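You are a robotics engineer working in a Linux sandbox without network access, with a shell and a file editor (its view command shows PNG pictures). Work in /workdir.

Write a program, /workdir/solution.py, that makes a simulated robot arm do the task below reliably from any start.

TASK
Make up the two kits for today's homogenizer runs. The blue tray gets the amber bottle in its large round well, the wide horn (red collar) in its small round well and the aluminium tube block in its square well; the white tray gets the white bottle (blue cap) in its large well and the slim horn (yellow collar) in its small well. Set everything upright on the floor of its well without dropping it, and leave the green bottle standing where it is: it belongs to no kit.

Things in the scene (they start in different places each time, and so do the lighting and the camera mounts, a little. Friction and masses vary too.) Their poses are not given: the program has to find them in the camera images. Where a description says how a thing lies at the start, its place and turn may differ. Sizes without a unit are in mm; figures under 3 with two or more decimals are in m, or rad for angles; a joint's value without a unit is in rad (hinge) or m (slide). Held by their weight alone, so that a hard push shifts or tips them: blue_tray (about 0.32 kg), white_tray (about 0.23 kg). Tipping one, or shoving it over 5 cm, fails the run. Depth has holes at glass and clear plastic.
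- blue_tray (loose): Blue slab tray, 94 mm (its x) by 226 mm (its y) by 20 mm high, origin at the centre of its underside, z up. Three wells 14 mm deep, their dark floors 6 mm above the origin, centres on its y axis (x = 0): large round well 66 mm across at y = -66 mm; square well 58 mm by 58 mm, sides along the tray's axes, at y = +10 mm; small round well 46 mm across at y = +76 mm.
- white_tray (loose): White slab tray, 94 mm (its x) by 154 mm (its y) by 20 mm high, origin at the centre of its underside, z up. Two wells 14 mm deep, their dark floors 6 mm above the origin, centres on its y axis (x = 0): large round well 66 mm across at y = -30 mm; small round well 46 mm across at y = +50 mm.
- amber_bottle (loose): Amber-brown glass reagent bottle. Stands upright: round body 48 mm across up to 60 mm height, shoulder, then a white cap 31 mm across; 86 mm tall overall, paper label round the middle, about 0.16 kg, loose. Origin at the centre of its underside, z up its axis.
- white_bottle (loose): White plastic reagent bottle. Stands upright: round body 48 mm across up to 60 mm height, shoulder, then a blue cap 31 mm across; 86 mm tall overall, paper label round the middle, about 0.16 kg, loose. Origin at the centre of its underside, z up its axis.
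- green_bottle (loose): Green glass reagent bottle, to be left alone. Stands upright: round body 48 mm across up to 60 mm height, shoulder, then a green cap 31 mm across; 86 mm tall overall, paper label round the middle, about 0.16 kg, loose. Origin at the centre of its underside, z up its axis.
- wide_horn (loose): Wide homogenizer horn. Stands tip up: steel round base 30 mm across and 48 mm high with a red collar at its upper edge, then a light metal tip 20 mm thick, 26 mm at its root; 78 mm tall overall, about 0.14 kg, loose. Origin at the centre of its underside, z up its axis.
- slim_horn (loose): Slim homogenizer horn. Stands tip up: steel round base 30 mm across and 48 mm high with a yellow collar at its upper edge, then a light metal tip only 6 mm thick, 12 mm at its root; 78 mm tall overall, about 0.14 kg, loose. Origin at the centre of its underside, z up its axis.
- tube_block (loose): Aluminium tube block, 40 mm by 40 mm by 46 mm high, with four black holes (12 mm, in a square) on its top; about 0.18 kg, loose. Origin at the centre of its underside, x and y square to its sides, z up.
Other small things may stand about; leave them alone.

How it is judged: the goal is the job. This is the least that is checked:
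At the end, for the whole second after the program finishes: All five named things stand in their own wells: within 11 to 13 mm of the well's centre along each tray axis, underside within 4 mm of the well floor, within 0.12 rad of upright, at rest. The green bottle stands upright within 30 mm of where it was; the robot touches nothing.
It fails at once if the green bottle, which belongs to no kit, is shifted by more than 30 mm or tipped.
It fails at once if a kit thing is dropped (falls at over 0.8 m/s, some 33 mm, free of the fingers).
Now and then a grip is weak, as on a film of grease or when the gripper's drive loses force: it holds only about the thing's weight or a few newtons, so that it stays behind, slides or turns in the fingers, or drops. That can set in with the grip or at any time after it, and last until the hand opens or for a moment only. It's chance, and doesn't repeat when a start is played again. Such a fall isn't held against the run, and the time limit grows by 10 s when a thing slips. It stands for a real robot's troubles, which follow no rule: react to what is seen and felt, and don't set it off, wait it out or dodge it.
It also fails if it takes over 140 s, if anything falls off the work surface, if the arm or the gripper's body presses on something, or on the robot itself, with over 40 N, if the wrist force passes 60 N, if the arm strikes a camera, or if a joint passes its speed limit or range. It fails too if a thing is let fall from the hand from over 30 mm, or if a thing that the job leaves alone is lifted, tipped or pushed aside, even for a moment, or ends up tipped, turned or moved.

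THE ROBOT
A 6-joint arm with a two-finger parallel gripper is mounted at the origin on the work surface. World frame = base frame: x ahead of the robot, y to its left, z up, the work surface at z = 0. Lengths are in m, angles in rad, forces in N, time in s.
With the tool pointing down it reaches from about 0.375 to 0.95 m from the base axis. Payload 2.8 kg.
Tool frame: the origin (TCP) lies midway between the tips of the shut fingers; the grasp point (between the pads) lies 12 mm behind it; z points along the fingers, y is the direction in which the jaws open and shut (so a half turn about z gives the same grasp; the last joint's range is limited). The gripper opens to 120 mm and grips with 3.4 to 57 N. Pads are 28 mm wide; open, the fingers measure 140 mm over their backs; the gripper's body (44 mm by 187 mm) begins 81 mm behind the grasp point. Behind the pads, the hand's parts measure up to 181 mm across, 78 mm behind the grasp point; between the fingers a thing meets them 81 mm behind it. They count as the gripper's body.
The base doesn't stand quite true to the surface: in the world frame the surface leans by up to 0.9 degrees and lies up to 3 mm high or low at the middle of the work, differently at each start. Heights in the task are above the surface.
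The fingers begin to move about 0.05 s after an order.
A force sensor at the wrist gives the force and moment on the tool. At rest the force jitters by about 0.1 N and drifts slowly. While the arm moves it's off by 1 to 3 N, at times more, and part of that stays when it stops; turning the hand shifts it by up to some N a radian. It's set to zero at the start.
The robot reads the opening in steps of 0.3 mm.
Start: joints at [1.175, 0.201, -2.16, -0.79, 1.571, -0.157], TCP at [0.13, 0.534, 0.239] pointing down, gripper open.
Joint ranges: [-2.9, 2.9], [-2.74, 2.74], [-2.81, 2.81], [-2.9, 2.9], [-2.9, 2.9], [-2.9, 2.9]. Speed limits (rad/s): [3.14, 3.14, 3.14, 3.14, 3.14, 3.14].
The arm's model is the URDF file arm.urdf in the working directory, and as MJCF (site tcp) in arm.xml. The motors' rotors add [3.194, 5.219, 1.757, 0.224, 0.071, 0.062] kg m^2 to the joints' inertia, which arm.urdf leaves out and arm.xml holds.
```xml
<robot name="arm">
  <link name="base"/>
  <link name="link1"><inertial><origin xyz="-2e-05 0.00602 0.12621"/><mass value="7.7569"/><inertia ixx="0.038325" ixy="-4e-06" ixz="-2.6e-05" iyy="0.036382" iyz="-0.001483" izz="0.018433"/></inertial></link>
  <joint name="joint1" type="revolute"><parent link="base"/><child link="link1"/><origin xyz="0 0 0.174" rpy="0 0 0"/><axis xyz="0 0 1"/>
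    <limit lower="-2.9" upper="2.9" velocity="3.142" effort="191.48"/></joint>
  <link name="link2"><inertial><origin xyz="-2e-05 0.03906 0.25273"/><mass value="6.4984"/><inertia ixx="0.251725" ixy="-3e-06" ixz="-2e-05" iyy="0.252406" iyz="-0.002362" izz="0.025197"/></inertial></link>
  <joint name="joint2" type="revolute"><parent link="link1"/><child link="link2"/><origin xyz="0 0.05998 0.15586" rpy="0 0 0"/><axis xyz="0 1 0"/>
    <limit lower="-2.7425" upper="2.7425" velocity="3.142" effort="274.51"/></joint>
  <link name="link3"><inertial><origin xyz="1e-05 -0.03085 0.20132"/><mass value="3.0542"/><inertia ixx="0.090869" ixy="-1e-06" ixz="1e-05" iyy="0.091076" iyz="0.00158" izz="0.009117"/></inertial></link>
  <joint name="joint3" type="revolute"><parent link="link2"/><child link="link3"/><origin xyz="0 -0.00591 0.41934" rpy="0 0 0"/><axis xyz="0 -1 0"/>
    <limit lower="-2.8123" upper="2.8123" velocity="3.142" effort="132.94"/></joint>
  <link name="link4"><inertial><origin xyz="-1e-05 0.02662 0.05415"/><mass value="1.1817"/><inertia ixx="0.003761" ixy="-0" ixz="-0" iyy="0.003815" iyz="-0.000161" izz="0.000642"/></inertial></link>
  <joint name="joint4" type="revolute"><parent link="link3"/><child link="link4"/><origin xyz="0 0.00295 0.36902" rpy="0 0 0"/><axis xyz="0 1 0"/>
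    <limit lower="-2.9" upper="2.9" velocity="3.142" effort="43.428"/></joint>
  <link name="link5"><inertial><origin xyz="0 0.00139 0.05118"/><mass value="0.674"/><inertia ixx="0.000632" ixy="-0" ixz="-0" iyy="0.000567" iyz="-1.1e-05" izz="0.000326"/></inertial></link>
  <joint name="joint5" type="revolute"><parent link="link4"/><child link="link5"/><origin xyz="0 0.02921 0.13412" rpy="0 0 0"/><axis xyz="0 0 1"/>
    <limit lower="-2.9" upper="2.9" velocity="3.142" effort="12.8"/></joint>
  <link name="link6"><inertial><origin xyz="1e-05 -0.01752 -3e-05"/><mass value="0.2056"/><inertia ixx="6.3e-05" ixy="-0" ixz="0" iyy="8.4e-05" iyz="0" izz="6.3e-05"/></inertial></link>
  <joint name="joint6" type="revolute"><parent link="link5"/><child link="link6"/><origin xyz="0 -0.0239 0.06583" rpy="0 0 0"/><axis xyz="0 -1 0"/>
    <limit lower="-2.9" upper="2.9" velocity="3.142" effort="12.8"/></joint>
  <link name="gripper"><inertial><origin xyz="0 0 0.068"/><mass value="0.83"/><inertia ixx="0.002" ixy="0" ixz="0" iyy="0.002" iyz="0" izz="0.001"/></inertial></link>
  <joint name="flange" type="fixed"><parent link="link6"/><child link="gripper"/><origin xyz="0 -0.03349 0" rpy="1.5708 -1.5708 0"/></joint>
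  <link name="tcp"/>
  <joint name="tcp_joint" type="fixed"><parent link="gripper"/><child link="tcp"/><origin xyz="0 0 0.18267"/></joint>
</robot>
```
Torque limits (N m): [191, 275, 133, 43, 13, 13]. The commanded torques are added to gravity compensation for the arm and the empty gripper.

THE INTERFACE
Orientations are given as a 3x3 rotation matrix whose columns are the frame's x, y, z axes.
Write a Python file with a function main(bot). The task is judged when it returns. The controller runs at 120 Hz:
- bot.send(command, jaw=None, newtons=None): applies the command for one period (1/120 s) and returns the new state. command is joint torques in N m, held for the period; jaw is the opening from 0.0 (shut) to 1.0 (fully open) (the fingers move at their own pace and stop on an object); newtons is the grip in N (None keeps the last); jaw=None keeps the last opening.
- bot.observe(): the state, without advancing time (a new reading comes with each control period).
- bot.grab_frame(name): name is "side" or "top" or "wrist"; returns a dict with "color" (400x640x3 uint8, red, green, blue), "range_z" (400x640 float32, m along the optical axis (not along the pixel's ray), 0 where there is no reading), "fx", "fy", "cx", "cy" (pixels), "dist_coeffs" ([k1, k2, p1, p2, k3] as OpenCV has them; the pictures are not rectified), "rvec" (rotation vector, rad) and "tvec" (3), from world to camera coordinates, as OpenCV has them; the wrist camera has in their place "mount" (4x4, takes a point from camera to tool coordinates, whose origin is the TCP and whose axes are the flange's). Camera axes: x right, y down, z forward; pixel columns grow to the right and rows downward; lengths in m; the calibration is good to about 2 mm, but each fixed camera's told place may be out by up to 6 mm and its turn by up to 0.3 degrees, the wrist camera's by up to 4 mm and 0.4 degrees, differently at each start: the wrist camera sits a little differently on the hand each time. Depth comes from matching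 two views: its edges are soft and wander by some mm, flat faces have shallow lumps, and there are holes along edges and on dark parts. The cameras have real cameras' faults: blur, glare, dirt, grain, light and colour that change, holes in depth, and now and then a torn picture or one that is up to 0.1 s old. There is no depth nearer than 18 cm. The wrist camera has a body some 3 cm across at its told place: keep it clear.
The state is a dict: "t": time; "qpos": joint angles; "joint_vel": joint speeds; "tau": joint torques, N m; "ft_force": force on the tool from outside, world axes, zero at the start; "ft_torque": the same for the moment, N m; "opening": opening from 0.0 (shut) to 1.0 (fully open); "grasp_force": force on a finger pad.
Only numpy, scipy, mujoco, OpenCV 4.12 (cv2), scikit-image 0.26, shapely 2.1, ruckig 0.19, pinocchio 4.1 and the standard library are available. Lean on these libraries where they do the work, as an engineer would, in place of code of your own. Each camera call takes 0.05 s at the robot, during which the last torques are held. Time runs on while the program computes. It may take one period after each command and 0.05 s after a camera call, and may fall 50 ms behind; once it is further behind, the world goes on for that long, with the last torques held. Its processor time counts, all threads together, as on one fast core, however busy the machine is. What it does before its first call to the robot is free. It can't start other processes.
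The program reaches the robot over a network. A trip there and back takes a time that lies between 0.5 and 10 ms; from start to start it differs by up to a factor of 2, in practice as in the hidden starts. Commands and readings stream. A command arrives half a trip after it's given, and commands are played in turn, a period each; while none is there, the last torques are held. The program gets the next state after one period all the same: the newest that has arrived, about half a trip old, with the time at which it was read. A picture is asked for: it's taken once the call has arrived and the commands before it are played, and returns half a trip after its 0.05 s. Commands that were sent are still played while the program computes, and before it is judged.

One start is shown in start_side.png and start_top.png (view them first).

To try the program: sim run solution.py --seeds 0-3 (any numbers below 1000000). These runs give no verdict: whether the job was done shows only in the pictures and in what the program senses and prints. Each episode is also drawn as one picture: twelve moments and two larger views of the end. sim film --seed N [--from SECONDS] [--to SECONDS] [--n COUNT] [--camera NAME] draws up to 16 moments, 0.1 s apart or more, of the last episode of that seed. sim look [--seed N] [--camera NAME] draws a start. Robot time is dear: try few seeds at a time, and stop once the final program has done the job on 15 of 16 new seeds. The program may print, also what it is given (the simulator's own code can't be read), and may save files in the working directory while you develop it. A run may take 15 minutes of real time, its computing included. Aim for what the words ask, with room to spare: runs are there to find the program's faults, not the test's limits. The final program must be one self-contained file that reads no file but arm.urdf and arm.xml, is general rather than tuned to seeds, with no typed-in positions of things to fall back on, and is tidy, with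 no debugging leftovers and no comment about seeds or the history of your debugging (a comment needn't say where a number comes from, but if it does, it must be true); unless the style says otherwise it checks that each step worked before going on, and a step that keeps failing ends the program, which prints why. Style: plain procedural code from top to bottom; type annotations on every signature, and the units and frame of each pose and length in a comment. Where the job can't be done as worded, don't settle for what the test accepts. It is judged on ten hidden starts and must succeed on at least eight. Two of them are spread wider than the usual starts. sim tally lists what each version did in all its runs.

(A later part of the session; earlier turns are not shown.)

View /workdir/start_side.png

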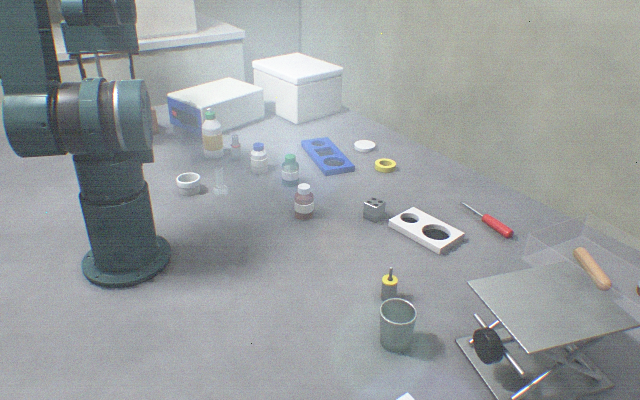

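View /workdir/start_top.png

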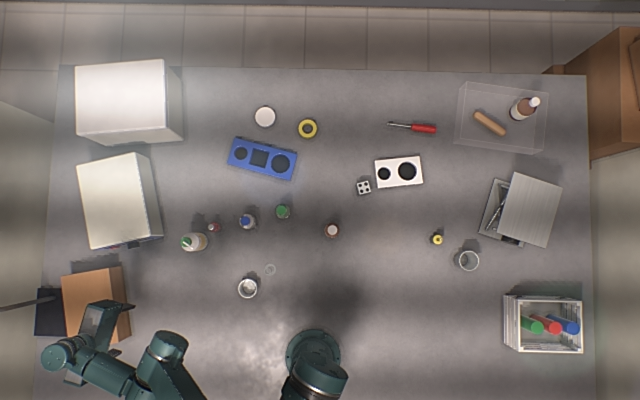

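```bash
cd /workdir; sed -n 1,470p solution.py
```

```bash
cd /workdir; sed -n '471,$p' solution.py
```

```text
   shift, then rightable: True
   shift, then rightable: True
   shift, then rightable: True
   shift, then rightable: True
slim_horn 0.56 0.67 rel az 2.31 gap 0.026 False 0.02
   shift, then rightable: True
   shift, then rightable: True
slim_horn 0.56 -0.64 rel az -1.28 gap 0.016 False 0.02
   shift, then rightable: True
slim_horn 0.59 -0.05 rel az -1.29 gap 0.004 False 0.02
amber_bottle 0.57 -0.13 rel az -1.08 gap 0.006 False 0.02
slim_horn 0.63 -0.33 rel az 2.6 gap 0.009 False 0.01
   shift, then rightable: True
   shift, then rightable: True
slim_horn 0.56 0.68 rel az -1.12 gap 0.02 False 0.02
89 100 0.011038924689999962
03936 true (0.99,) 291 false (0.83, 291, 'wide_horn') err 4.4 [('a', array([ 0.  , -0.01])), ('g', array([ 0.14, -0.05])), ('w', array([-0.05,  0.19]))]
06877 true (0.99,) 164 false (0.88, 164, 'wide_horn') err 4.6 [('a', array([ 0.  , -0.01])), ('g', array([ 0.14, -0.05])), ('w', array([-0.05,  0.16]))]
08654 true (0.99,) 309 false (0.8, 839, 'wide_horn') err 4.1 [('a', array([-0.  , -0.01])), ('g', array([ 0.13, -0.04])), ('w', array([-0.04,  0.17]))]
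09074 true (0.99,) 322 false (0.82, 787, 'wide_horn') err 4.7 [('a', array([ 0.01, -0.02])), ('g', array([ 0.15, -0.06])), ('w', array([-0.04,  0.17]))]
11026 true (0.98,) 473 false (0.82, 1212, 'wide_horn') err 4.3 [('a', array([-0., -0.])), ('g', array([ 0.11, -0.02])), ('w', array([-0.05,  0.17]))]
16631 true (1.0,) 211 false (0.72, 329, 'wide_horn') err 4.2 [('a', array([-0., -0.])), ('g', array([ 0.1 , -0.03])), ('w', array([-0.04,  0.15]))]
19687 true (0.97,) 681 false (0.83, 1212, 'wide_horn') err 4.4 [('a', array([ 0.  , -0.01])), ('g', array([ 0.12, -0.04])), ('w', array([-0.04,  0.16]))]
19995 true (0.97,) 231 false (0.82, 759, 'wide_horn') err 4.9 [('a', array([ 0.  , -0.01])), ('g', array([ 0.1 , -0.03])), ('w', array([-0.05,  0.18]))]
20993 true (0.99,) 271 false (0.84, 757, 'wide_horn') err 4.4 [('a', array([ 0.01, -0.01])), ('g', array([ 0.13, -0.05])), ('w', array([-0.04,  0.18]))]
23827 true (1.0,) 314 false (0.82, 314, 'wide_horn') err 4.4 [('a', array([-0.  , -0.02])), ('g', array([ 0.12, -0.04])), ('w', array([-0.05,  0.16]))]
```

```text
"""Make up the two homogenizer kits.

The wrist camera surveys the bench and calibrates its own mount from the overlap of its views.
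Each thing is then looked at from close by, carried low round the obstacles, lowered into its well
by touch and looked at again. A thing that slips is set down, found anew and, if it fell, stood up.

Units: m, rad, N and s throughout.
Frames: "world" is the robot's base frame. "Bench" is the world frame levelled onto the work surface
(z = 0 on it); everything is in the bench frame unless a comment says otherwise.
A "pose" is a 4x4 matrix. A "hand" is the vector (x, y, z, yaw, pitch): the TCP's place, the heading
of the tool's x axis, and the turn about the jaw axis away from pointing straight down.
"""
import itertools
from collections.abc import Callable
from dataclasses import dataclass, field
from typing import Any

import cv2
import mujoco
import numpy as np
from scipy import ndimage
from scipy.interpolate import CubicSpline
from scipy.optimize import least_squares, linear_sum_assignment
from skimage.graph import route_through_array

Array = np.ndarray

# ---------------------------------------------------------------- the job

# Round things as nested cylinders (radius, height), m, standing on the thing's origin.
BOTTLE = ((0.024, 0.061), (0.021, 0.0635), (0.018, 0.0665), (0.0155, 0.086))
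ROUND = {
    "amber_bottle": BOTTLE,
    "white_bottle": BOTTLE,
    "green_bottle": BOTTLE,
    "wide_horn": ((0.015, 0.049), (0.012, 0.053), (0.010, 0.078)),
    "slim_horn": ((0.015, 0.049), (0.005, 0.054), (0.003, 0.078)),
}
# Bounding boxes (x, y, z), m, in the thing's frame.
SIZE = {
    "blue_tray": (0.094, 0.226, 0.020),
    "white_tray": (0.094, 0.154, 0.020),
    "amber_bottle": (0.048, 0.048, 0.086),
    "white_bottle": (0.048, 0.048, 0.086),
    "green_bottle": (0.048, 0.048, 0.086),
    "wide_horn": (0.030, 0.030, 0.078),
    "slim_horn": (0.030, 0.030, 0.078),
    "tube_block": (0.040, 0.040, 0.046),
}
TRAYS = ("blue_tray", "white_tray")
LOOSE = tuple(name for name in SIZE if name not in TRAYS)
# Each kit thing's well: tray, centre on the tray's y axis (m), width (m).
WELLS = {
    "amber_bottle": ("blue_tray", -0.066, 0.066),
    "tube_block": ("blue_tray", 0.010, 0.058),
    "wide_horn": ("blue_tray", 0.076, 0.046),
    "white_bottle": ("white_tray", -0.030, 0.066),
    "slim_horn": ("white_tray", 0.050, 0.046),
}
WELL_FLOOR = 0.006  # m above the bench
TRAY_TOP = 0.020  # m above the bench
# Cap colours as chroma (green, blue), see cap_chroma.
CAP_CHROMA = {"amber_bottle": (0.0, 0.0), "white_bottle": (-0.04, 0.16), "green_bottle": (0.12, -0.04)}
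# Height (m) of the grasp point above each thing's underside.
GRASP_HEIGHT = {"amber_bottle": 0.040, "white_bottle": 0.040, "wide_horn": 0.035, "slim_horn": 0.035,
                "tube_block": 0.034}
# Ways to grasp a standing thing, best first: (pitch in rad, extra grasp height in m).
GRASP_STYLES = ((0.0, 0.0), (0.0, 0.006), (-0.2, 0.004), (0.2, 0.004), (-0.4, 0.006), (0.4, 0.006))
ATTEMPTS = 6  # grasps allowed for one thing

# ---------------------------------------------------------------- the robot

DT = 1 / 120  # s, control period
JAW_SPAN = 0.120  # m, fully open
PAD_SETBACK = 0.012  # m, from the TCP back to the grasp point
BANDWIDTH = np.array([20.0, 20.0, 20.0, 23.0, 24.0, 24.0])  # rad/s
DRY_FRICTION = np.array([9.0, 15.0, 7.2, 2.6, 0.65, 0.68])  # N m
VISCOUS_FRICTION = np.array([5.0, 5.0, 4.0, 1.0, 0.3, 0.3])  # N m s/rad
TORQUE_LIMIT = np.array([150.0, 200.0, 100.0, 35.0, 10.0, 10.0])  # N m
JOINT_SPEED = np.array([1.0, 1.0, 1.0, 1.3, 1.3, 2.0])  # rad/s, the most that is planned
JOINT_RANGE = np.array([2.7, 2.6, 2.76, 2.7, 2.7, 2.8])  # rad either way, the most that is planned
FREE_SPEED = 0.45  # m/s, TCP with the hand empty
CARRY_SPEED = 0.20  # m/s
TOUCH_SPEED = 0.04  # m/s
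BRAKING = 2.0  # m/s^2, when a move is cut short
GRIP_FORCE = 35.0  # N
WEAK_GRIP = 0.7 * GRIP_FORCE  # N on a pad, below which the drive has lost force
JAW_PLAY = 0.024  # m, how much wider than a thing the jaws open
CARRY_HEIGHT = 0.048  # m, underside of a carried thing: clears a tray even if it has slid in the pads
LOOK_HEIGHT = 0.15  # m, TCP; keeps a bottle's cap beyond the camera's nearest depth
TOUCH_FORCE = 5.0  # N
CRASH_FORCE = 20.0  # N, a change in wrist force that stops any move

MODEL = mujoco.MjModel.from_xml_path("arm.xml")
MODEL.opt.gravity[:] = 0.0  # the robot compensates gravity itself
DATA = mujoco.MjData(MODEL)

# ---------------------------------------------------------------- the map

CELL = 0.004  # m, side of a map cell
MAP_ORIGIN = np.array([0.0, -0.76])  # m, bench x and y of the map's corner
MAP_SHAPE = (260, 380)  # cells along x and y
LEVEL = 0.004  # m, height step of the clearance field
LEVELS = 64
ROOM = 0.012  # m, sideways gap wanted between the hand and anything else
LEAST_ROOM = 0.003  # m, the least such gap that is accepted
WORK_RADII = (0.41, 0.82)  # m from the base axis, between which things are carried
UNSEEN_HEIGHT = 0.11  # m, assumed where no camera sees the bench
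GLASS_HEIGHT = 0.10  # m, assumed of glassware, which gives no depth
SURVEY_HEIGHT = 0.26  # m, TCP
SURVEY_RADIUS = 0.55  # m, camera from the base axis
# Survey views (bearing from the base, hand yaw relative to that bearing), rad.
SURVEY = ((0.75, 0.0), (0.30, -1.5), (-0.30, 1.3), (-0.75, 0.0))
WIDE_SURVEY = ((-1.0, 0.6), (-0.5, 0.0), (0.0, 0.0), (0.5, 0.0), (1.0, -0.6))


class JobError(Exception):
    """A step failed for good; the message says why."""


@dataclass
class Robot:
    bot: Any
    state: dict  # the latest reading
    q: Array  # rad, commanded joint angles
    hand: Array  # the commanded hand
    bench: Array = field(default_factory=lambda: np.eye(4))  # pose, bench to world
    mount_fix: Array = field(default_factory=lambda: np.eye(4))  # pose, told to true tool coordinates
    integral: Array = field(default_factory=lambda: np.zeros(6))  # N m
    force: Array = field(default_factory=lambda: np.zeros(3))  # N, world axes, smoothed
    jaw: float = JAW_SPAN  # m, commanded opening
    camera: Array = field(default_factory=lambda: np.zeros(3))  # m, tool frame, as told


@dataclass
class View:
    tool: Array  # pose, tool to world
    points: Array  # m, Nx3, tool frame by the told mount
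    colors: Array  # Nx3, red, green, blue


@dataclass
class Scene:
    poses: dict[str, Array]  # pose of each named thing, thing to bench
    clutter: Array  # m, height map of everything else


@dataclass
class Plan:
    grasp: Array  # the hand at which a thing is taken
    release: Array  # the hand at which it is let go
    gap: float  # m, how far the jaws open at either
    room: float  # m, the least sideways gap round the hand at either


# ---------------------------------------------------------------- geometry

def make_pose(place: Array, rotvec: Array) -> Array:
    """Pose from a place (m) and a rotation vector (rad)."""
    pose = np.eye(4)
    pose[:3, :3] = cv2.Rodrigues(np.asarray(rotvec, float))[0]
    pose[:3, 3] = place
    return pose


def apply(pose: Array, points: Array) -> Array:
    """Points (m) taken from the pose's own frame to its parent frame."""
    return points @ pose[:3, :3].T + pose[:3, 3]


def unapply(pose: Array, points: Array) -> Array:
    """Points (m) taken from the pose's parent frame to its own frame."""
    return (points - pose[:3, 3]) @ pose[:3, :3]


def hand_pose(hand: Array) -> Array:
    """Pose, tool to bench. A positive pitch swings the fingers towards the heading."""
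    cy, sy, cp, sp = np.cos(hand[3]), np.sin(hand[3]), np.cos(hand[4]), np.sin(hand[4])
    return np.array([[cy * cp, sy, cy * sp, hand[0]],
                     [sy * cp, -cy, sy * sp, hand[1]],
                     [sp, 0.0, -cp, hand[2]],
                     [0.0, 0.0, 0.0, 1.0]])


def heading(vector: Array) -> float:
    """Angle (rad) of a vector about the z axis."""
    return float(np.arctan2(vector[1], vector[0]))


def tilt(pose: Array) -> float:
    """Angle (rad) of a thing's axis from upright."""
    return float(np.arccos(np.clip(pose[2, 2], -1.0, 1.0)))


def tool_pose(q: Array) -> Array:
    """Pose, tool to world, at joint angles q (rad)."""
    DATA.qpos[:] = q
    mujoco.mj_kinematics(MODEL, DATA)
    pose = np.eye(4)
    pose[:3, :3] = DATA.site_xmat[0].reshape(3, 3)
    pose[:3, 3] = DATA.site_xpos[0]
    return pose


def solve_joints(robot: Robot, hand: Array, seed: Array) -> Array | None:
    """Joint angles (rad) near the seed that give the hand, or None if it is out of reach."""
    goal = robot.bench @ hand_pose(hand)
    q, jacobian = seed.copy(), np.zeros((6, 6))
    for _ in range(40):
        now = tool_pose(q)
        error = np.r_[goal[:3, 3] - now[:3, 3], cv2.Rodrigues(goal[:3, :3] @ now[:3, :3].T)[0].ravel()]
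        if np.abs(error).max() < 2e-5:
            return q if np.all(np.abs(q) <= JOINT_RANGE) else None
        mujoco.mj_comPos(MODEL, DATA)
        mujoco.mj_jacSite(MODEL, DATA, jacobian[:3], jacobian[3:], 0)
        step = np.linalg.solve(jacobian.T @ jacobian + 1e-6 * np.eye(6), jacobian.T @ error)
        q += step * min(1.0, 0.4 / np.abs(step).max())
    return None


# ---------------------------------------------------------------- motion

def send(robot: Robot, torque: Array) -> None:
    """One control period with these joint torques (N m)."""
    robot.state = robot.bot.send(np.clip(torque, -TORQUE_LIMIT, TORQUE_LIMIT),
                                 jaw=robot.jaw / JAW_SPAN, newtons=GRIP_FORCE)
    robot.force += 0.4 * (robot.state["ft_force"] - robot.force)


def servo(robot: Robot, q: Array, speed: Array, accel: Array) -> None:
    """One period of computed-torque control towards a joint reference (rad, rad/s, rad/s^2)."""
    DATA.qpos[:], DATA.qvel[:] = robot.state["qpos"], speed
    mujoco.mj_forward(MODEL, DATA)
    error = q - DT * speed - robot.state["qpos"]  # a reading is about one period old
    speed_error = speed - DT * accel - robot.state["joint_vel"]
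    spring, inertial = np.zeros(6), np.zeros(6)
    mujoco.mj_mulM(MODEL, DATA, spring, BANDWIDTH ** 2 * error)
    mujoco.mj_mulM(MODEL, DATA, inertial, accel + 1.5 * BANDWIDTH * speed_error)
    robot.integral += 4.0 * DT * spring
    friction = DRY_FRICTION * np.tanh((speed + 8.0 * error) / 0.012) + VISCOUS_FRICTION * speed
    robot.q = q
    send(robot, spring + inertial + robot.integral + friction + DATA.qfrc_bias)


def hold(robot: Robot, seconds: float) -> None:
    """Keep the commanded joint angles."""
    for _ in range(round(seconds / DT)):
        servo(robot, robot.q, np.zeros(6), np.zeros(6))


def rest(robot: Robot) -> None:
    """Take the torques off, so that joint friction holds the arm while the program computes."""
    robot.integral[:] = 0.0
    send(robot, np.zeros(6))


def follow(robot: Robot, hands: Array, speed: float, alarm: Callable[[], bool] | None = None,
           ramp: float = 0.35) -> bool:
    """Move through closely spaced hands, the first being the present one, at up to speed (m/s).

    Getting up to speed takes ramp (s). Returns False if the alarm or a collision cut the move short.
    """
    joints = [robot.q]
    for hand in hands[1:]:
        joints.append(solve_joints(robot, hand, joints[-1]))
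        if joints[-1] is None:
            raise JobError(f"the arm cannot reach {np.round(hand, 3)}")
    spans = np.maximum(np.linalg.norm(np.diff(hands[:, :3], axis=0), axis=1) / speed,
                       np.abs(np.diff(joints, axis=0) / JOINT_SPEED).max(axis=1))
    knots = np.r_[0.0, np.cumsum(np.maximum(spans, 1e-3))]  # s, time at full speed
    path = CubicSpline(knots, joints)

    # The rate of progress is a box smoothed by a half sine, so that it starts and ends gently.
    count = int(np.ceil(knots[-1] / DT))
    kernel = np.sin(np.linspace(0.0, np.pi, round(ramp / DT) + 2))
    rates = np.convolve(np.full(count, knots[-1] / (count * DT)), kernel / kernel.sum())
    robot.state = robot.bot.observe()
    force_before = robot.state["ft_force"].copy()
    robot.force = force_before.copy()
    progress, rate, complete = 0.0, 0.0, True
    for planned in rates:
        if complete and (np.linalg.norm(robot.force - force_before) > CRASH_FORCE or (alarm and alarm())):
            complete = False
        new_rate = planned if complete else min(planned, max(0.0, rate - DT * BRAKING / speed))
        progress += new_rate * DT
        slope = path(progress, 1)
        servo(robot, path(progress), slope * new_rate,
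              path(progress, 2) * new_rate ** 2 + slope * (new_rate - rate) / DT)
        rate = new_rate
        robot.hand = np.array([np.interp(progress, knots, column) for column in hands.T])
        if not complete and rate == 0.0:
            break
    hold(robot, 0.05)
    rest(robot)
    return complete


def line(start: Array, end: Array) -> Array:
    """Closely spaced hands on the straight line between two hands."""
    change = np.abs(end - start)
    count = int(max(np.linalg.norm(change[:3]) / 0.015, change[3:].max() / 0.08)) + 3
    return np.linspace(start, end, count)


def arc(start: Array, end: Array) -> Array:
    """Closely spaced hands between two hands, swinging round the base axis."""
    hands = line(start, end)
    radius = np.linspace(np.hypot(*start[:2]), np.hypot(*end[:2]), len(hands))
    bearing = np.linspace(heading(start), heading(end), len(hands))
    hands[:, 0], hands[:, 1] = radius * np.cos(bearing), radius * np.sin(bearing)
    return hands


def at_height(hand: Array, z: float) -> Array:
    """The same hand with the TCP at height z (m)."""
    return np.r_[hand[:2], z, hand[3:]]


def move(robot: Robot, hands: Array, speed: float = FREE_SPEED) -> None:
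    """Follow hands at up to speed (m/s) where nothing should be touched."""
    if np.abs(hands[-1] - hands[0]).max() > 5e-4 and not follow(robot, hands, speed):
        raise JobError(f"the hand struck something near {np.round(robot.hand[:3], 3)}")


def opening(robot: Robot) -> float:
    """Measured gap (m) between the pads."""
    return robot.state["opening"] * JAW_SPAN


def set_jaw(robot: Robot, gap: float) -> None:
    """Order a gap (m) between the pads and wait until the fingers have stopped."""
    robot.jaw = gap
    hold(robot, 0.12)
    for _ in range(15):
        before = opening(robot)
        hold(robot, 0.08)
        if abs(opening(robot) - before) < 0.0005:
            break
    rest(robot)


# ---------------------------------------------------------------- seeing

def read_camera(robot: Robot, camera: str, noise: float) -> tuple[dict, Array, Array]:
    """A frame, and the points (m, camera frame) and colours on which two of the camera's pictures agree.

    noise is the camera's depth noise (m). Points smeared across depth edges are left out.
    """
    frame = robot.bot.grab_frame(camera)
    for _ in range(4):
        earlier, frame = frame, robot.bot.grab_frame(camera)
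        both = (earlier["range_z"] > 0) & (frame["range_z"] > 0)
        agree = both & (np.abs(earlier["range_z"] - frame["range_z"]) < 8 * noise)
        if agree.sum() > 0.95 * both.sum():
            break
    depth = (earlier["range_z"] + frame["range_z"]) / 2
    square = np.ones((3, 3), np.uint8)
    step = cv2.dilate(depth * agree, square) - cv2.erode(np.where(agree, depth, np.float32(9.0)), square)
    rows, cols = np.nonzero(agree & (step < 12 * noise))
    rays = np.c_[(cols - frame["cx"]) / frame["fx"], (rows - frame["cy"]) / frame["fy"]]
    if np.any(frame["dist_coeffs"]):
        rays = cv2.undistortPoints(rays[:, None], np.eye(3), frame["dist_coeffs"])[:, 0]
    return frame, np.c_[rays, np.ones(len(rays))] * depth[rows, cols, None], frame["color"][rows, cols]


def take_view(robot: Robot) -> View:
    """What the wrist camera sees within 0.8 m, with the arm at rest."""
    hold(robot, 0.12)  # a picture may be 0.1 s old
    rest(robot)
    frame, points, colors = read_camera(robot, "wrist", 0.001)
    robot.state = robot.bot.observe()
    close = points[:, 2] < 0.8
    return View(tool_pose(robot.state["qpos"]), apply(frame["mount"], points[close]), colors[close])


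def bench_points(robot: Robot, view: View) -> Array:
    """A view's points (m) in the bench frame."""
    return apply(np.linalg.inv(robot.bench) @ view.tool @ robot.mount_fix, view.points)


def thin(points: Array, most: int) -> Array:
    """At most so many of the points, evenly picked."""
    return points[::len(points) // most + 1]


def extrude(across: Array, z: Array, bottom: float, top: float) -> Array:
    """Signed distance (m) to a prism, given the signed distance (m) to its cross-section."""
    along = np.maximum(bottom - z, z - top)
    return np.hypot(np.maximum(across, 0), np.maximum(along, 0)) + np.minimum(np.maximum(across, along), 0)


def surface_distance(name: str, points: Array) -> Array:
    """Signed distance (m, negative inside) to a thing from points (m) in its frame."""
    x, y, z = points.T
    if name in ROUND:
        radial = np.hypot(x, y)
        return np.min([extrude(radial - radius, z, 0.0, top) for radius, top in ROUND[name]], axis=0)
    size = SIZE[name]
    distance = extrude(np.maximum(np.abs(x) - size[0] / 2, np.abs(y) - size[1] / 2), z, 0.0, size[2])
    for thing, (tray, centre, width) in WELLS.items():
        if tray == name:
            across = np.hypot(x, y - centre) if thing in ROUND else np.maximum(np.abs(x), np.abs(y - centre))
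            distance = np.maximum(distance, -extrude(across - width / 2, z, WELL_FLOOR, 1.0))
    return distance


def near(name: str, pose: Array, points: Array, margin: float) -> Array:
    """Mask of the points (m) within margin (m) of a thing's bounding box."""
    local, size = unapply(pose, points), np.array(SIZE[name])
    local[:, 2] -= size[2] / 2
    return np.all(np.abs(local) < size / 2 + margin, axis=1)


def box(low: tuple[float, ...], high: tuple[float, ...], step: float) -> Array:
    """Points (m), at most step (m) apart, that fill the box between two corners (m)."""
    axes = [np.linspace(a, b, int(np.ceil((b - a) / step)) + 1) for a, b in zip(low, high)]
    return np.stack(np.meshgrid(*axes), -1).reshape(-1, 3)


def solid(name: str, pose: Array, step: float) -> Array:
    """Points (m), at most step (m) apart, that fill a thing at a pose, in the pose's parent frame."""
    x, y, z = SIZE[name]
    points = box((-x / 2, -y / 2, 0.0), (x / 2, y / 2, z), step)
    return apply(pose, points[surface_distance(name, points) < 0.002])


def fit(name: str, guess: Array, points: Array, free: tuple[int, ...] = (0, 1, 5)) -> tuple[Array, float]:
    """Pose that lays a thing's surface on the points (m), and the share of them that it explains.

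    free lists what may change in the thing's own frame: 0 to 2 for shifts, 3 to 5 for turns.
    """
    local = unapply(guess, thin(points, 2500 if name in TRAYS else 700))

    def change(values: Array) -> Array:
        twist = np.zeros(6)
        twist[list(free)] = values
        return make_pose(twist[:3], twist[3:] / 0.03)  # a turn counts as the arc (m) it makes at 30 mm

    def residual(values: Array) -> Array:
        return np.r_[surface_distance(name, unapply(change(values), local)), 0.02 * values]

    result = least_squares(residual, np.zeros(len(free)), loss="soft_l1", f_scale=0.001, x_scale=0.005,
                           ftol=1e-3, max_nfev=20)
    return guess @ change(result.x), float(np.mean(np.abs(result.fun[:len(local)]) < 0.003))


def cells(points: Array) -> tuple[Array, Array]:
    """Map indices of points (m); those beyond the map fall on its border."""
    index = np.floor((points[..., :2] - MAP_ORIGIN) / CELL).astype(int)
    return np.clip(index[..., 0], 0, MAP_SHAPE[0] - 1), np.clip(index[..., 1], 0, MAP_SHAPE[1] - 1)


def cell_centre(index: Array) -> Array:
    """Bench x and y (m) of map indices."""
    return MAP_ORIGIN + (np.asarray(index) + 0.5) * CELL


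def height_map(points: Array) -> Array:
    """Height (m) of the highest point in each cell; -1 where there is none."""
    heights = np.full(MAP_SHAPE, -1.0)
    np.maximum.at(heights, cells(points), points[:, 2])
    return heights.astype(np.float32)


def refit_tray(name: str, guess: Array, points: Array) -> Array | None:
    """A tray's pose refined on points (m), or None if they show too little of it."""
    points = points[(points[:, 2] > 0.010) & (points[:, 2] < TRAY_TOP + 0.004)]
    points = points[near(name, guess, points, 0.016)]
    if len(points) < 300:
        return None
```

```text
    spread = np.ptp(unapply(guess, points)[:, :2], axis=0)
    pose, share = fit(name, guess, points)
    return pose if share > 0.85 and np.all(spread > np.array(SIZE[name][:2]) - 0.006) else None


def guess_trays(points: Array) -> dict[str, Array]:
    """Rough poses of the trays, by matching their top faces to the height map of the points (m)."""
    heights = height_map(points)[::2, ::2]
    evidence = (np.abs(heights - TRAY_TOP) < 0.007).astype(np.float32) - (np.abs(heights) < 0.012)
    offsets = np.arange(-17, 18) * 2 * CELL
    grid = np.stack(np.meshgrid(offsets, offsets, [0.012], indexing="ij"), -1).reshape(-1, 3)
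    poses = {}
    for name in TRAYS:
        best_score = 0.35
        for yaw in np.arange(0.0, 2 * np.pi, np.pi / 24):
            pose = make_pose(np.zeros(3), [0.0, 0.0, yaw])
            face = surface_distance(name, unapply(pose, grid)) < 0
            template = (np.where(face, 1, -1) * near(name, pose, grid, 0.016)).astype(np.float32)
            scores = cv2.filter2D(evidence, -1, template.reshape(len(offsets), -1) / np.abs(template).sum(),
                                  borderType=cv2.BORDER_CONSTANT)
            if scores.max() > best_score:
                pose[:2, 3] = cell_centre(2 * np.array(np.unravel_index(scores.argmax(), scores.shape)))
                best_score, poses[name] = scores.max(), pose
        if name in poses:
            rows, cols = cells(solid(name, poses[name], CELL))
            evidence[rows // 2, cols // 2] = 0.0
    return poses


def unexplained(points: Array, known: dict[str, Array]) -> Array:
    """Indices of the points (m) that lie neither on the bench nor on a thing of known pose."""
    index = np.flatnonzero(points[:, 2] > 0.008)
    for name, pose in known.items():
        close = np.flatnonzero(near(name, pose, points[index], 0.006))
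        on_it = surface_distance(name, unapply(pose, points[index[close]])) < 0.006
        index = np.delete(index, close[on_it])
    return index


def find_blobs(points: Array, known: dict[str, Array], bridge: float = 0.008) -> list[Array]:
    """Indices into points (m) of each unexplained heap of a loose thing's size, with gaps up to bridge (m)."""
    index = unexplained(points, known)
    covered = (height_map(points[index]) > 0).astype(np.uint8)
    count, labels = cv2.connectedComponents(cv2.dilate(covered, np.ones((round(bridge / CELL) + 1,) * 2)))
    label_of = labels[cells(points[index])]
    blobs = [index[label_of == label] for label in np.flatnonzero(np.bincount(label_of, minlength=count) > 80)]
    return [blob for blob in blobs
            if 0.024 < points[blob, 2].max() < 0.115 and 0.02 < np.ptp(points[blob, :2], axis=0).max() < 0.12]


def cap_chroma(pose: Array, points: Array, colors: Array, grey: Array) -> Array:
    """How green and how blue a bottle's cap is next to the bench's colour grey; points in m."""
    cap = colors[unapply(pose, points)[:, 2] > 0.074]
    if len(cap) == 0:
        return np.full(2, 9.0)
    rgb = np.median(cap, axis=0) / grey + 1e-3
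    return rgb[1:] / rgb.sum() - 1 / 3


def fit_standing(name: str, points: Array) -> tuple[Array, float]:
    """Upright pose of a thing on a heap of points (m), and the share of them that it explains."""
    summit = points[points[:, 2] > np.percentile(points[:, 2], 97) - 0.012]
    crown = np.percentile(points[:, 2], 99.5)
    centre, sides, turn = cv2.minAreaRect(summit[:, :2].astype(np.float32) * 1000)  # mm, mm, degrees
    if name == "slim_horn":  # its thin tip may be missing from the depth picture
        base = crown - (SIZE[name][2] if crown > 0.074 else ROUND[name][0][1])
    else:
        base = crown - SIZE[name][2]
    if not -0.012 < base < TRAY_TOP + 0.008:
        return np.eye(4), 0.0
    guess = make_pose([*np.divide(centre, 1000), max(base - 0.002, 0.0)], [0.0, 0.0, np.radians(turn)])
    # Seen from above, the block's whole outline places it better than a fit to its flat top does.
    outlined = name == "tube_block" and min(sides) > 36.0
    pose, share = fit(name, guess, points, (2,) if outlined else (0, 1, 2))
    return pose, share if -0.004 < pose[2, 3] < TRAY_TOP + 0.004 else 0.0


def fit_fallen(name: str, points: Array) -> tuple[Array, float]:
    """Pose of a leaning or lying thing on a heap of points (m), and the share that it explains."""
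    centre = points.mean(axis=0)
    azimuth = heading(np.linalg.eigh(np.cov(points[:, :2].T))[1][:, 1])
    if name in ROUND:
        leans = [(angle, azimuth + turn) for angle in (0.7, np.pi / 2) for turn in (0.0, np.pi)]
    else:
        leans = [(0.4, azimuth + turn) for turn in np.arange(8) * np.pi / 4]
    fits = []
    for angle, direction in leans:
        guess = make_pose(np.zeros(3), [0.0, 0.0, direction]) @ make_pose(np.zeros(3), [0.0, angle, 0.0])
        guess[:3, 3] = centre - [0.0, 0.0, 0.35 * SIZE[name][0]] - guess[:3, 2] * SIZE[name][2] / 2
        fits.append(fit(name, guess, points, (0, 1, 2, 3, 4) if name in ROUND else (0, 1, 2, 3, 4, 5)))
    # A fit counts only if it stays above the bench and the points pin down its length. A block on its
    # side is left out, as depth cannot tell which end has the holes.
    fits = [(pose, share) for pose, share in fits
            if solid(name, pose, 0.008)[:, 2].min() > -0.006
            and np.ptp(unapply(pose, points)[:, 2]) > (0.045 if name in ROUND else 0.0)
            and tilt(pose) < (2.0 if name in ROUND else 0.9)]
    return max(fits, key=lambda found: found[1], default=(np.eye(4), 0.0))


def identify(points: Array, colors: Array, trays: dict[str, Array]) -> dict[str, Array]:
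    """Poses of the loose things that stand among the points (m), told apart by shape and cap colour."""
    blobs, grey = find_blobs(points, trays), np.median(thin(colors, 5000), axis=0)
    no_match = 100.0
    cost, fits = np.full((len(LOOSE), len(blobs)), no_match), {}
    for (row, name), (column, blob) in itertools.product(enumerate(LOOSE), enumerate(blobs)):
        key = (ROUND.get(name), column)  # the bottles share one shape, and so one fit
        if key not in fits:
            fits[key] = fit_standing(name, points[blob])
        pose, share = fits[key]
        if share > 0.85:
            cost[row, column] = 1.0 - share
            if name in CAP_CHROMA:
                chroma = cap_chroma(pose, points[blob], colors[blob], grey)
                cost[row, column] += 20.0 * np.sum((chroma - CAP_CHROMA[name]) ** 2)
    return {LOOSE[row]: fits[ROUND.get(LOOSE[row]), column][0]
            for row, column in zip(*linear_sum_assignment(np.minimum(cost, no_match)))
            if cost[row, column] < no_match}


# ---------------------------------------------------------------- surveying

def camera_over(robot: Robot, place: Array, z: float, yaw: float) -> Array:
    """The hand, with the TCP at height z (m) and this yaw (rad), whose camera is over a place (m)."""
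    offset = apply(hand_pose(np.array([0.0, 0.0, 0.0, yaw, 0.0])), robot.camera)
    return np.r_[place[:2] - offset[:2], z, yaw, 0.0]


def present_hand(robot: Robot) -> Array:
    """The hand, taken as pointing down, at the commanded joint angles."""
    pose = np.linalg.inv(robot.bench) @ tool_pose(robot.q)
    return np.r_[pose[:3, 3], heading(pose[:, 0]), 0.0]


def sweep(robot: Robot, stations: tuple[tuple[float, float], ...]) -> list[View]:
    """Views from the survey height at stations (bearing, relative hand yaw), rad."""
    robot.jaw = 0.01
    move(robot, line(robot.hand, at_height(robot.hand, SURVEY_HEIGHT)))
    views = []
    for bearing, turn in stations:
        place = SURVEY_RADIUS * np.array([np.cos(bearing), np.sin(bearing)])
        move(robot, arc(robot.hand, camera_over(robot, place, SURVEY_HEIGHT, bearing + turn)))
        views.append(take_view(robot))
    return views


def level(points: Array) -> tuple[Array, Array]:
    """Pose (to the points' frame) of the nearly level surface under points (m), and which lie on it."""
    design, plane = np.c_[points[:, :2], np.ones(len(points))], np.zeros(3)
    for tolerance in (0.025, 0.010, 0.005, 0.003):
        flat = np.abs(design @ plane - points[:, 2]) < tolerance
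        plane = np.linalg.lstsq(design[flat], points[flat, 2], rcond=None)[0]
    return make_pose([0.0, 0.0, plane[2]], [plane[1], -plane[0], 0.0]), flat


def calibrate(robot: Robot, views: list[View]) -> None:
    """Set the bench frame and the camera's mount so that views at different hand yaws agree."""
    floors, levelled, to_tool = [], [], []
    for view in views:
        world = apply(view.tool, view.points)
        sample = np.flatnonzero(np.linalg.norm(world[:, :2] - view.tool[:2, 3], axis=1) < 0.35)[::41]
        surface, flat = level(world[sample])
        floors.append(thin(view.points[sample[flat]], 300))
        levelled.append(unapply(surface, world))
        to_tool.append(np.linalg.inv(view.tool) @ surface)

    # Landmarks are the trays' and things' centres: (view number, place in that view's levelled frame).
    rough_trays, marks = guess_trays(np.vstack(levelled)), []
    for number, points in enumerate(levelled):
        found = [refit_tray(name, pose, points) for name, pose in rough_trays.items()]
        marks += [(number, pose[:3, 3] + [0.0, 0.0, TRAY_TOP]) for pose in found if pose is not None]
        for blob in find_blobs(points, {}):
            pose, share = max((fit_standing(name, points[blob]) for name in
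                               ("white_bottle", "wide_horn", "slim_horn", "tube_block")), key=lambda f: f[1])
            if share > 0.95 and abs(pose[2, 3]) < 0.004:
                marks.append((number, np.r_[pose[:2, 3], points[blob, 2].mean()]))
    places = np.array([place[:2] for _, place in marks]).reshape(-1, 2)
    same = np.linalg.norm(places[:, None] - places, axis=2) < 0.022
    if np.sum(same.sum(axis=1) > 1) < 6:
        raise JobError("too few things were seen twice to calibrate the wrist camera")
    tool_marks = [(number, apply(to_tool[number], place)) for number, place in marks]

    def frames(values: Array) -> tuple[Array, Array]:
        return make_pose([0.0, 0.0, values[0]], [*values[1:3], 0.0]), make_pose(values[3:6], values[6:])

    def residual(values: Array) -> Array:
        bench, fix = frames(values)
        to_bench = [np.linalg.inv(bench) @ view.tool @ fix for view in views]
        heights = [apply(pose, floor)[:, 2] for pose, floor in zip(to_bench, floors)]
        seen = np.array([apply(to_bench[number], mark)[:2] for number, mark in tool_marks])
        scatter = seen - same @ seen / same.sum(axis=1, keepdims=True)
        return np.r_[0.3 * np.concatenate(heights), scatter.ravel(), 0.1 * values[3:]]

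    result = least_squares(residual, np.zeros(9), loss="soft_l1", f_scale=0.001, x_scale=0.003)
    robot.bench, robot.mount_fix = frames(result.x)
    robot.hand = present_hand(robot)


def read_poses(robot: Robot, views: list[View]) -> dict[str, Array]:
    """Poses of whatever named things the views show."""
    points = np.vstack([bench_points(robot, view) for view in views])
    colors = np.vstack([view.colors for view in views])
    trays = {name: refit_tray(name, pose, points) for name, pose in guess_trays(points).items()}
    trays = {name: pose for name, pose in trays.items() if pose is not None}
    return trays | identify(points, colors, trays)


def overhead_maps(robot: Robot, frame: dict, points: Array, wrist_heights: Array) -> tuple[Array, Array]:
    """Height map (m) and map of depth holes from the top camera's frame and points (m, camera frame).

    Both are shifted onto the wrist camera's height map (m), since the top camera's told place is rough.
    """
    to_camera = make_pose(frame["tvec"], frame["rvec"]) @ robot.bench
    points = unapply(to_camera, points)
    surface, _ = level(points[np.hypot(points[:, 0] - SURVEY_RADIUS, points[:, 1]) < 0.35][::7])
    points = unapply(surface, points)
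    heights = height_map(points[(points[:, 2] > -0.02) & (points[:, 2] < SURVEY_HEIGHT - 0.04)])  # not the arm
    heights = np.where(heights < -0.5, ndimage.grey_closing(heights, 3), heights)
    heights = ndimage.grey_opening(heights, 2)  # removes stray specks

    floor = np.c_[cell_centre(np.argwhere(np.ones(MAP_SHAPE))), np.zeros(np.prod(MAP_SHAPE))]
    lens = np.array([[frame["fx"], 0.0, frame["cx"]], [0.0, frame["fy"], frame["cy"]], [0.0, 0.0, 1.0]])
    pixels = cv2.projectPoints(apply(to_camera @ surface, floor), np.zeros(3), np.zeros(3), lens,
                               frame["dist_coeffs"])[0].reshape(*MAP_SHAPE, 2).astype(np.float32)
    holes = cv2.remap((frame["range_z"] == 0).astype(np.uint8), pixels, None, cv2.INTER_NEAREST)

    match = cv2.matchTemplate(np.clip(wrist_heights, 0.0, 0.05), np.clip(heights, 0.0, 0.05)[5:-5, 5:-5],
                              cv2.TM_CCORR)
    shift = np.array(np.unravel_index(match.argmax(), match.shape)) - 5
    return np.roll(heights, shift, (0, 1)), np.roll(holes, shift, (0, 1)) > 0


def map_clutter(robot: Robot, views: list[View], poses: dict[str, Array], frame: dict, overhead: Array) -> Array:
    """Height map (m) of all but the named things, from the views and the top camera's frame and points."""
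    points = np.vstack([bench_points(robot, view) for view in views])
    wrist = height_map(points)
    top, holes = overhead_maps(robot, frame, overhead, wrist)
    unseen = wrist < -0.5
    clutter = height_map(points[unexplained(points, poses)])
    clutter = np.where((unseen & (top > 0.014)) | (top > 0.11), np.maximum(clutter, top), clutter).clip(0.0)
    clutter[ndimage.binary_opening(unseen & (top < -0.5), np.ones((3, 3)))] = UNSEEN_HEIGHT

    # Glass is a hole in the top camera's depth under which the wrist camera, too, misses some bench.
    named = np.any([height_map(solid(name, pose, CELL * 0.7)) > -0.5 for name, pose in poses.items()], axis=0)
    holes = ndimage.binary_opening(ndimage.binary_closing(holes, np.ones((3, 3))), np.ones((4, 4)))
    holes &= ~ndimage.binary_dilation(named, iterations=6)
    glass = ndimage.binary_dilation(ndimage.binary_propagation(holes & unseen, mask=holes))
    clutter[glass & ((clutter < GLASS_HEIGHT) | (clutter == UNSEEN_HEIGHT))] = GLASS_HEIGHT
    clutter[ndimage.binary_dilation(named, iterations=2) & (clutter <= UNSEEN_HEIGHT)] = 0.0
    return clutter


def survey(robot: Robot) -> Scene:
    """Calibrate the wrist camera, find every named thing and map the rest."""
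    robot.camera = robot.bot.grab_frame("wrist")["mount"][:3, 3]
    frame, overhead, _ = read_camera(robot, "top", 0.003)
    views = sweep(robot, SURVEY)
    calibrate(robot, views)
    poses = read_poses(robot, views)
    if len(poses) < len(SIZE):
        views += sweep(robot, WIDE_SURVEY)
        poses = read_poses(robot, views)
    if len(poses) < len(SIZE):
        raise JobError(f"cannot find {', '.join(name for name in SIZE if name not in poses)}")
    return Scene(poses, map_clutter(robot, views, poses, frame, overhead))


# ---------------------------------------------------------------- planning
< truncated lines 268-357 >
                break
            ends.append(hand)
            rooms.append(free)
            liked_yaw = hand[3]
        else:
            plans.append(Plan(*ends, gap, min(rooms)))
            if min(rooms) >= ROOM:
                break
    return max(plans, key=lambda plan: plan.room, default=None)


def free_spots(space: Array, place: Array) -> Array:
    """A few places (m, x and y) of bare bench in easy reach; the open ones near a place (m) come first."""
    index = np.argwhere(space[2, ::8, ::8] > 0.06) * 8
    spots, openness = cell_centre(index), np.minimum(space[2][tuple(index.T)], 0.11)
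    order = np.argsort(np.linalg.norm(spots - place[:2], axis=1) - 5.0 * openness)
    return spots[order][np.abs(np.hypot(*spots[order].T) - SURVEY_RADIUS) < 0.11][:36:3]


def plan_righting(robot: Robot, space: Array, name: str, pose: Array) -> Plan | None:
    """How to grasp a thing fallen to a pose and stand it on a free spot of the bench nearby."""
    gap, angle, azimuth = SIZE[name][0] + JAW_PLAY, tilt(pose), heading(pose[:, 2])
    point = apply(pose, np.array([0.0, 0.0, GRASP_HEIGHT[name]]))
    # The turn upright is shared between the pitch at the grasp and the pitch left at the release.
    shares = ((0.0,) if angle < 0.8 else ()) + (0.5, 0.65, 0.35, 0.75, 0.85)
    for share, rise, sign in itertools.product(shares, (0.0, 0.004, 0.008, 0.012), (1.0, -1.0)):
        yaws = yaw_choices(point, azimuth + (np.pi if sign > 0 else 0.0), 2 * np.pi)
        grasps = [grasp_hand(point + [0.0, 0.0, rise], yaw, sign * angle * (1 - share)) for yaw in yaws]
        grasp, grasp_room = best_hand(robot, space, grasps, gap, robot.hand[3])
        if grasp is None:
            continue
        for spot in free_spots(space, point):
            above = np.r_[spot, GRASP_HEIGHT[name] + rise * np.cos(angle)]
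            releases = [grasp_hand(above, yaw, -sign * angle * share) for yaw in yaw_choices(spot, 0.0, np.pi / 6)]
            release, release_room = best_hand(robot, space, releases, gap, grasp[3])
            if release_room >= ROOM:
                return Plan(grasp, release, gap, grasp_room)
    return None


def plan_shifting(robot: Robot, space: Array, name: str, pose: Array) -> Plan | None:
    """How to lay a thing, fallen to a cramped pose, on open bench with its top pointing outwards."""
    gap, underside = SIZE[name][0] + JAW_PLAY / 2, solid(name, pose, CELL)[:, 2].min()
    for along, rise, pitch, flip in itertools.product((0.0, -0.012, 0.008), (0.004, 0.010), (0.0, 0.3, -0.3),
                                                      (0.0, np.pi)):
        point = apply(pose, np.array([0.0, 0.0, GRASP_HEIGHT[name] + along])) + [0.0, 0.0, rise]
        yaws = yaw_choices(point, heading(pose[:, 2]) + flip, 2 * np.pi)
        grasp, grasp_room = best_hand(robot, space, [grasp_hand(point, yaw, pitch) for yaw in yaws], gap, 0.0)
        if grasp is None:
            continue
        for spot in free_spots(space, point):
            yaws = np.concatenate([yaw_choices(spot, heading(spot) + flip + skew, 2 * np.pi) for skew in (-0.7, 0.7)])
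            releases = [grasp_hand(np.r_[spot, point[2] - underside], yaw, pitch) for yaw in yaws]
            release, release_room = best_hand(robot, space, releases, gap, grasp[3])
            if release_room >= ROOM and plan_righting(
                    robot, space, name, hand_pose(release) @ np.linalg.inv(hand_pose(grasp)) @ pose):
                return Plan(grasp, release, gap, grasp_room)
    return None


def carry_route(space: Array, name: str, start: Array, end: Array) -> Array:
    """Hands from start to end that keep a low-carried thing away from obstacles and off trays."""
    def crowding(height: float, reach: float) -> Array:
        return np.clip(1.0 - (space[int(height / LEVEL)] - reach) / 0.05, 0.0, 1.5) ** 2

    radius = np.hypot(*cell_centre(np.moveaxis(np.indices(MAP_SHAPE), 0, -1)).transpose(2, 0, 1))
    cost = (1.0 + 30.0 * crowding(0.03, SIZE[name][0] / 2 + 0.012) + 30.0 * crowding(0.14, 0.085)
            + 2.0 * crowding(0.012, 0.0) + 3000.0 * np.abs(radius - np.clip(radius, *WORK_RADII)))
    route = cell_centre(route_through_array(cost, cells(start), cells(end))[0])
    route = np.vstack([start[:2], route[1:-1], end[:2]])
    route = ndimage.gaussian_filter1d(np.pad(route, ((24, 24), (0, 0)), "reflect", reflect_type="odd"),
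                                      6.0, axis=0)[24:-24]
    along = np.r_[0.0, np.cumsum(np.linalg.norm(np.diff(route, axis=0), axis=1))]
    share = np.linspace(0.0, 1.0, int(along[-1] / 0.012) + len(line(start, np.r_[start[:3], end[3:]])))
    hands = np.linspace(start, end, len(share))
    hands[:, :2] = np.array([np.interp(share * along[-1], along, column) for column in route.T]).T
    # The yaw follows the bearing, so that the last joint turns evenly and stays in range.
    hands[:, 3] += np.arctan2(hands[:, 1], hands[:, 0]) - np.linspace(heading(start), heading(end), len(share))
    return hands


# ---------------------------------------------------------------- handling

def travel(robot: Robot, scene: Scene, goal: Array) -> None:
    """Take the empty hand over everything to the goal, or to straight above it."""
    z = max(goal[2], 0.11)
    hands = arc(at_height(robot.hand, z), at_height(goal, z))
    hands = lift_clear(clearance_field(scene), hands, hand_shape(max(robot.jaw, opening(robot))), 2 * ROOM)
    if robot.hand[2] < hands[0, 2]:
        move(robot, line(robot.hand, hands[0]))
    hands[:, 2] = np.linspace(robot.hand[2], hands[-1, 2], len(hands))
    move(robot, hands)


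def look_at(robot: Robot, scene: Scene, place: Array, z: float, yaw: float) -> Array:
    """Points (m) seen from over a place (m), the TCP at least z (m) high; updates the scene."""
    radius = np.hypot(*place[:2])
    place = place[:2] * np.clip(radius, 0.47, WORK_RADII[1]) / radius
    travel(robot, scene, camera_over(robot, place, z, np.clip(yaw, heading(place) - 2.0, heading(place) + 2.0)))
    points = bench_points(robot, take_view(robot))
    scene.clutter[(scene.clutter == UNSEEN_HEIGHT) & (np.abs(height_map(points)) < 0.006)] = 0.0
    for name in TRAYS:
        if np.linalg.norm(scene.poses[name][:2, 3] - place) < 0.12:
            pose = refit_tray(name, scene.poses[name], points)
            scene.poses[name] = scene.poses[name] if pose is None else pose
    return points


def locate(scene: Scene, name: str, points: Array) -> bool:
    """Update a thing's pose from the points (m) that nothing else explains; False if it is not there."""
    others = {other: pose for other, pose in scene.poses.items() if other != name}
    solids = np.where(scene.clutter == UNSEEN_HEIGHT, 0.0, scene.clutter)
    points = points[points[:, 2] > ndimage.grey_dilation(solids, 3)[cells(points)] + 0.006]
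    # A lying glass bottle shows only as its label and its cap, with a wide gap between them.
    for fitter, bridge in ((fit_standing, 0.008), (fit_fallen, 0.032)):
        blobs = sorted(find_blobs(points, others, bridge),
                       key=lambda blob: np.linalg.norm(points[blob, :2].mean(axis=0) - scene.poses[name][:2, 3]))
        for blob in blobs[:3]:
            pose, share = fitter(name, points[blob])
            if share > 0.88:
                scene.poses[name] = pose
                return True
    return False


def inspect(robot: Robot, scene: Scene, name: str, yaw: float) -> None:
    """Measure a thing's pose afresh from close by, first at this yaw (rad); searches if it has gone."""
    for _ in range(3):
        place = scene.poses[name][:3, 3]
        if locate(scene, name, look_at(robot, scene, place, LOOK_HEIGHT, yaw)):
            if np.linalg.norm(scene.poses[name][:2, 3] - place[:2]) < 0.08:
                return
        elif not locate(scene, name, look_at(robot, scene, place, SURVEY_HEIGHT, heading(place) + 0.8)):
            print(f"{name} is not where it should be: searching the bench")
            views = sweep(robot, WIDE_SURVEY)
            if not locate(scene, name, np.vstack([bench_points(robot, view) for view in views])):
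                break
        yaw = heading(scene.poses[name][:, 3]) - 0.5
    raise JobError(f"cannot see {name} in a pose from which it can be taken")


def in_well(scene: Scene, name: str) -> bool:
    """Whether a thing was last seen standing on the floor of its well."""
    offset = unapply(well_pose(scene, name), scene.poses[name][:3, 3])
    return tilt(scene.poses[name]) < 0.1 and np.abs(offset[:2]).max() < 0.011 and abs(offset[2]) < 0.005


def close_on(robot: Robot, name: str) -> bool:
    """Shut the jaws; True if they press firmly on something as wide as the thing."""
    set_jaw(robot, 0.0)
    hold(robot, 0.1)
    rest(robot)
    return abs(opening(robot) - SIZE[name][0]) < 0.005 and robot.state["grasp_force"] > WEAK_GRIP


def set_down(robot: Robot, lowest: float) -> None:
    """Lower the hand until the wrist feels lasting support, or the TCP is at the lowest height (m)."""
    hold(robot, 0.1)
    hanging = robot.force[2]

    def support() -> float:
        """The support felt, as a share of that wanted; more is wanted where none is expected yet."""
        return (robot.force[2] - hanging) / (TOUCH_FORCE * (1.0 if robot.hand[2] < lowest + 0.015 else 1.6))

    while robot.hand[2] > lowest + 5e-4 and support() < 0.7:
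        follow(robot, line(robot.hand, at_height(robot.hand, lowest)), TOUCH_SPEED, lambda: support() > 1.0,
               ramp=0.15)


def let_go(robot: Robot, gap: float) -> None:
    """Open the jaws to a gap (m) and draw the hand straight up off a thing."""
    set_jaw(robot, gap)
    move(robot, line(robot.hand, at_height(robot.hand, max(LOOK_HEIGHT, robot.hand[2] + 0.03))), 0.3)


def transfer(robot: Robot, scene: Scene, space: Array, name: str, plan: Plan) -> None:
    """Grasp a thing and set it down as planned, or sooner if the grip fails.

    Leaves in the scene the pose at which the thing is expected.
    """
    in_hand = np.linalg.inv(hand_pose(plan.grasp)) @ scene.poses[name]  # pose, thing to tool
    load = solid(name, in_hand, 0.008)  # m, tool frame
    shape = np.vstack([hand_shape(SIZE[name][0]), load])

    def landing(hand: Array) -> float:
        """The TCP's height (m) at which the load, held as grasped, would meet the bench."""
        return hand[2] - apply(hand_pose(hand), load)[:, 2].min()

    z = max(landing(plan.release) + CARRY_HEIGHT, plan.grasp[2] + 0.03)
    route = carry_route(space, name, at_height(plan.grasp, z), at_height(plan.release, z))
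    route = lift_clear(space, route, shape, min(ROOM, plan.room))

    robot.jaw = plan.gap
    travel(robot, scene, plan.grasp)
    move(robot, line(robot.hand, plan.grasp), 0.2)
    if not close_on(robot, name):
        print(f"{name}: no firm grip ({opening(robot) * 1000:.0f} mm, {robot.state['grasp_force']:.0f} N)")
        let_go(robot, plan.gap)
        return
    width = opening(robot)

    def escaped() -> bool:
        return abs(opening(robot) - width) > 0.002

    def failing() -> bool:
        return escaped() or robot.state["grasp_force"] < WEAK_GRIP

    def must_land() -> bool:
        """A weakened grip ends the carry only over clear bench; an escape ends it anywhere."""
        if escaped() or not failing():
            return escaped()
        return room(space, at_height(robot.hand, landing(robot.hand) + 0.008)[None], shape) > 0.03

    lifted = follow(robot, line(robot.hand, route[0]), 0.15, failing)
    if (lifted and follow(robot, route, CARRY_SPEED, must_land)
            and follow(robot, line(robot.hand, at_height(plan.release, z)), 0.15, escaped)):
        set_down(robot, plan.release[2] - 0.005 - 0.006 * abs(np.sin(plan.release[4])))
    else:
        print(f"{name}: the grip failed at t = {robot.state['t']:.1f} s")
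        hold(robot, 0.2)
        if opening(robot) > 0.003:
            set_down(robot, (landing(robot.hand) if lifted else plan.grasp[2]) - 0.003)
    scene.poses[name] = hand_pose(robot.hand) @ in_hand
    let_go(robot, plan.gap)


def kit(robot: Robot, scene: Scene, name: str, look_yaw: float) -> None:
    """Work on one thing until it is seen standing in its well; the first look is at look_yaw (rad)."""
    inspect(robot, scene, name, look_yaw)
    for _ in range(ATTEMPTS):
        if in_well(scene, name):
            break
        space, pose = clearance_field(scene, without=name), scene.poses[name]
        if tilt(pose) > 0.15:
            print(f"{name} has fallen: standing it up")
            plan = plan_righting(robot, space, name, pose) or plan_shifting(robot, space, name, pose)
        else:
            plan = plan_kitting(robot, scene, space, name)
        if plan is None:
            raise JobError(f"the hand has no room to move {name}")
        transfer(robot, scene, space, name, plan)
        inspect(robot, scene, name, robot.hand[3])
    if not in_well(scene, name):
        raise JobError(f"{name} is not in its well after {ATTEMPTS} grasps")
    offset = unapply(well_pose(scene, name), scene.poses[name][:3, 3])
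    print(f"{name} stands in its well, off by {np.round(offset * 1000, 1)} mm, at t = {robot.state['t']:.1f} s")


def next_thing(robot: Robot, scene: Scene, waiting: list[str]) -> tuple[str, float]:
    """The nearest waiting thing that is not hemmed in, and the yaw (rad) at which to look at it."""
    choices = []
    for name in sorted(waiting, key=lambda thing: np.linalg.norm(scene.poses[thing][:2, 3] - robot.hand[:2])):
        plan = plan_kitting(robot, scene, clearance_field(scene, without=name), name)
        choices.append((0.0, name, robot.hand[3]) if plan is None else (plan.room, name, plan.grasp[3]))
        if choices[-1][0] >= ROOM:
            break
    return max(choices)[1:]


def make_kits(robot: Robot) -> None:
    """Survey, fill the wells, and look both trays over until nothing is amiss."""
    scene = survey(robot)
    waiting = list(WELLS)
    for _ in range(3):
        while waiting:
            name, look_yaw = next_thing(robot, scene, waiting)
            kit(robot, scene, name, look_yaw)
            waiting.remove(name)
        for tray in sorted(TRAYS, key=lambda t: np.linalg.norm(scene.poses[t][:2, 3] - robot.hand[:2])):
            place = scene.poses[tray][:3, 3]
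            seen = look_at(robot, scene, place, LOOK_HEIGHT + 0.03, heading(place))
            waiting += [name for name in WELLS if WELLS[name][0] == tray
                        and not (locate(scene, name, seen) and in_well(scene, name))]
        if not waiting:
            return
    raise JobError(f"the last check keeps failing for {', '.join(waiting)}")


def main(bot: Any) -> None:
    state = bot.observe()
    robot = Robot(bot, state, state["qpos"].copy(), np.zeros(5))
    robot.hand = present_hand(robot)
    try:
        make_kits(robot)
        print(f"both kits are made up at t = {robot.state['t']:.1f} s")
    except JobError as error:
        print(f"stopped: {error}")
    rest(robot)
```

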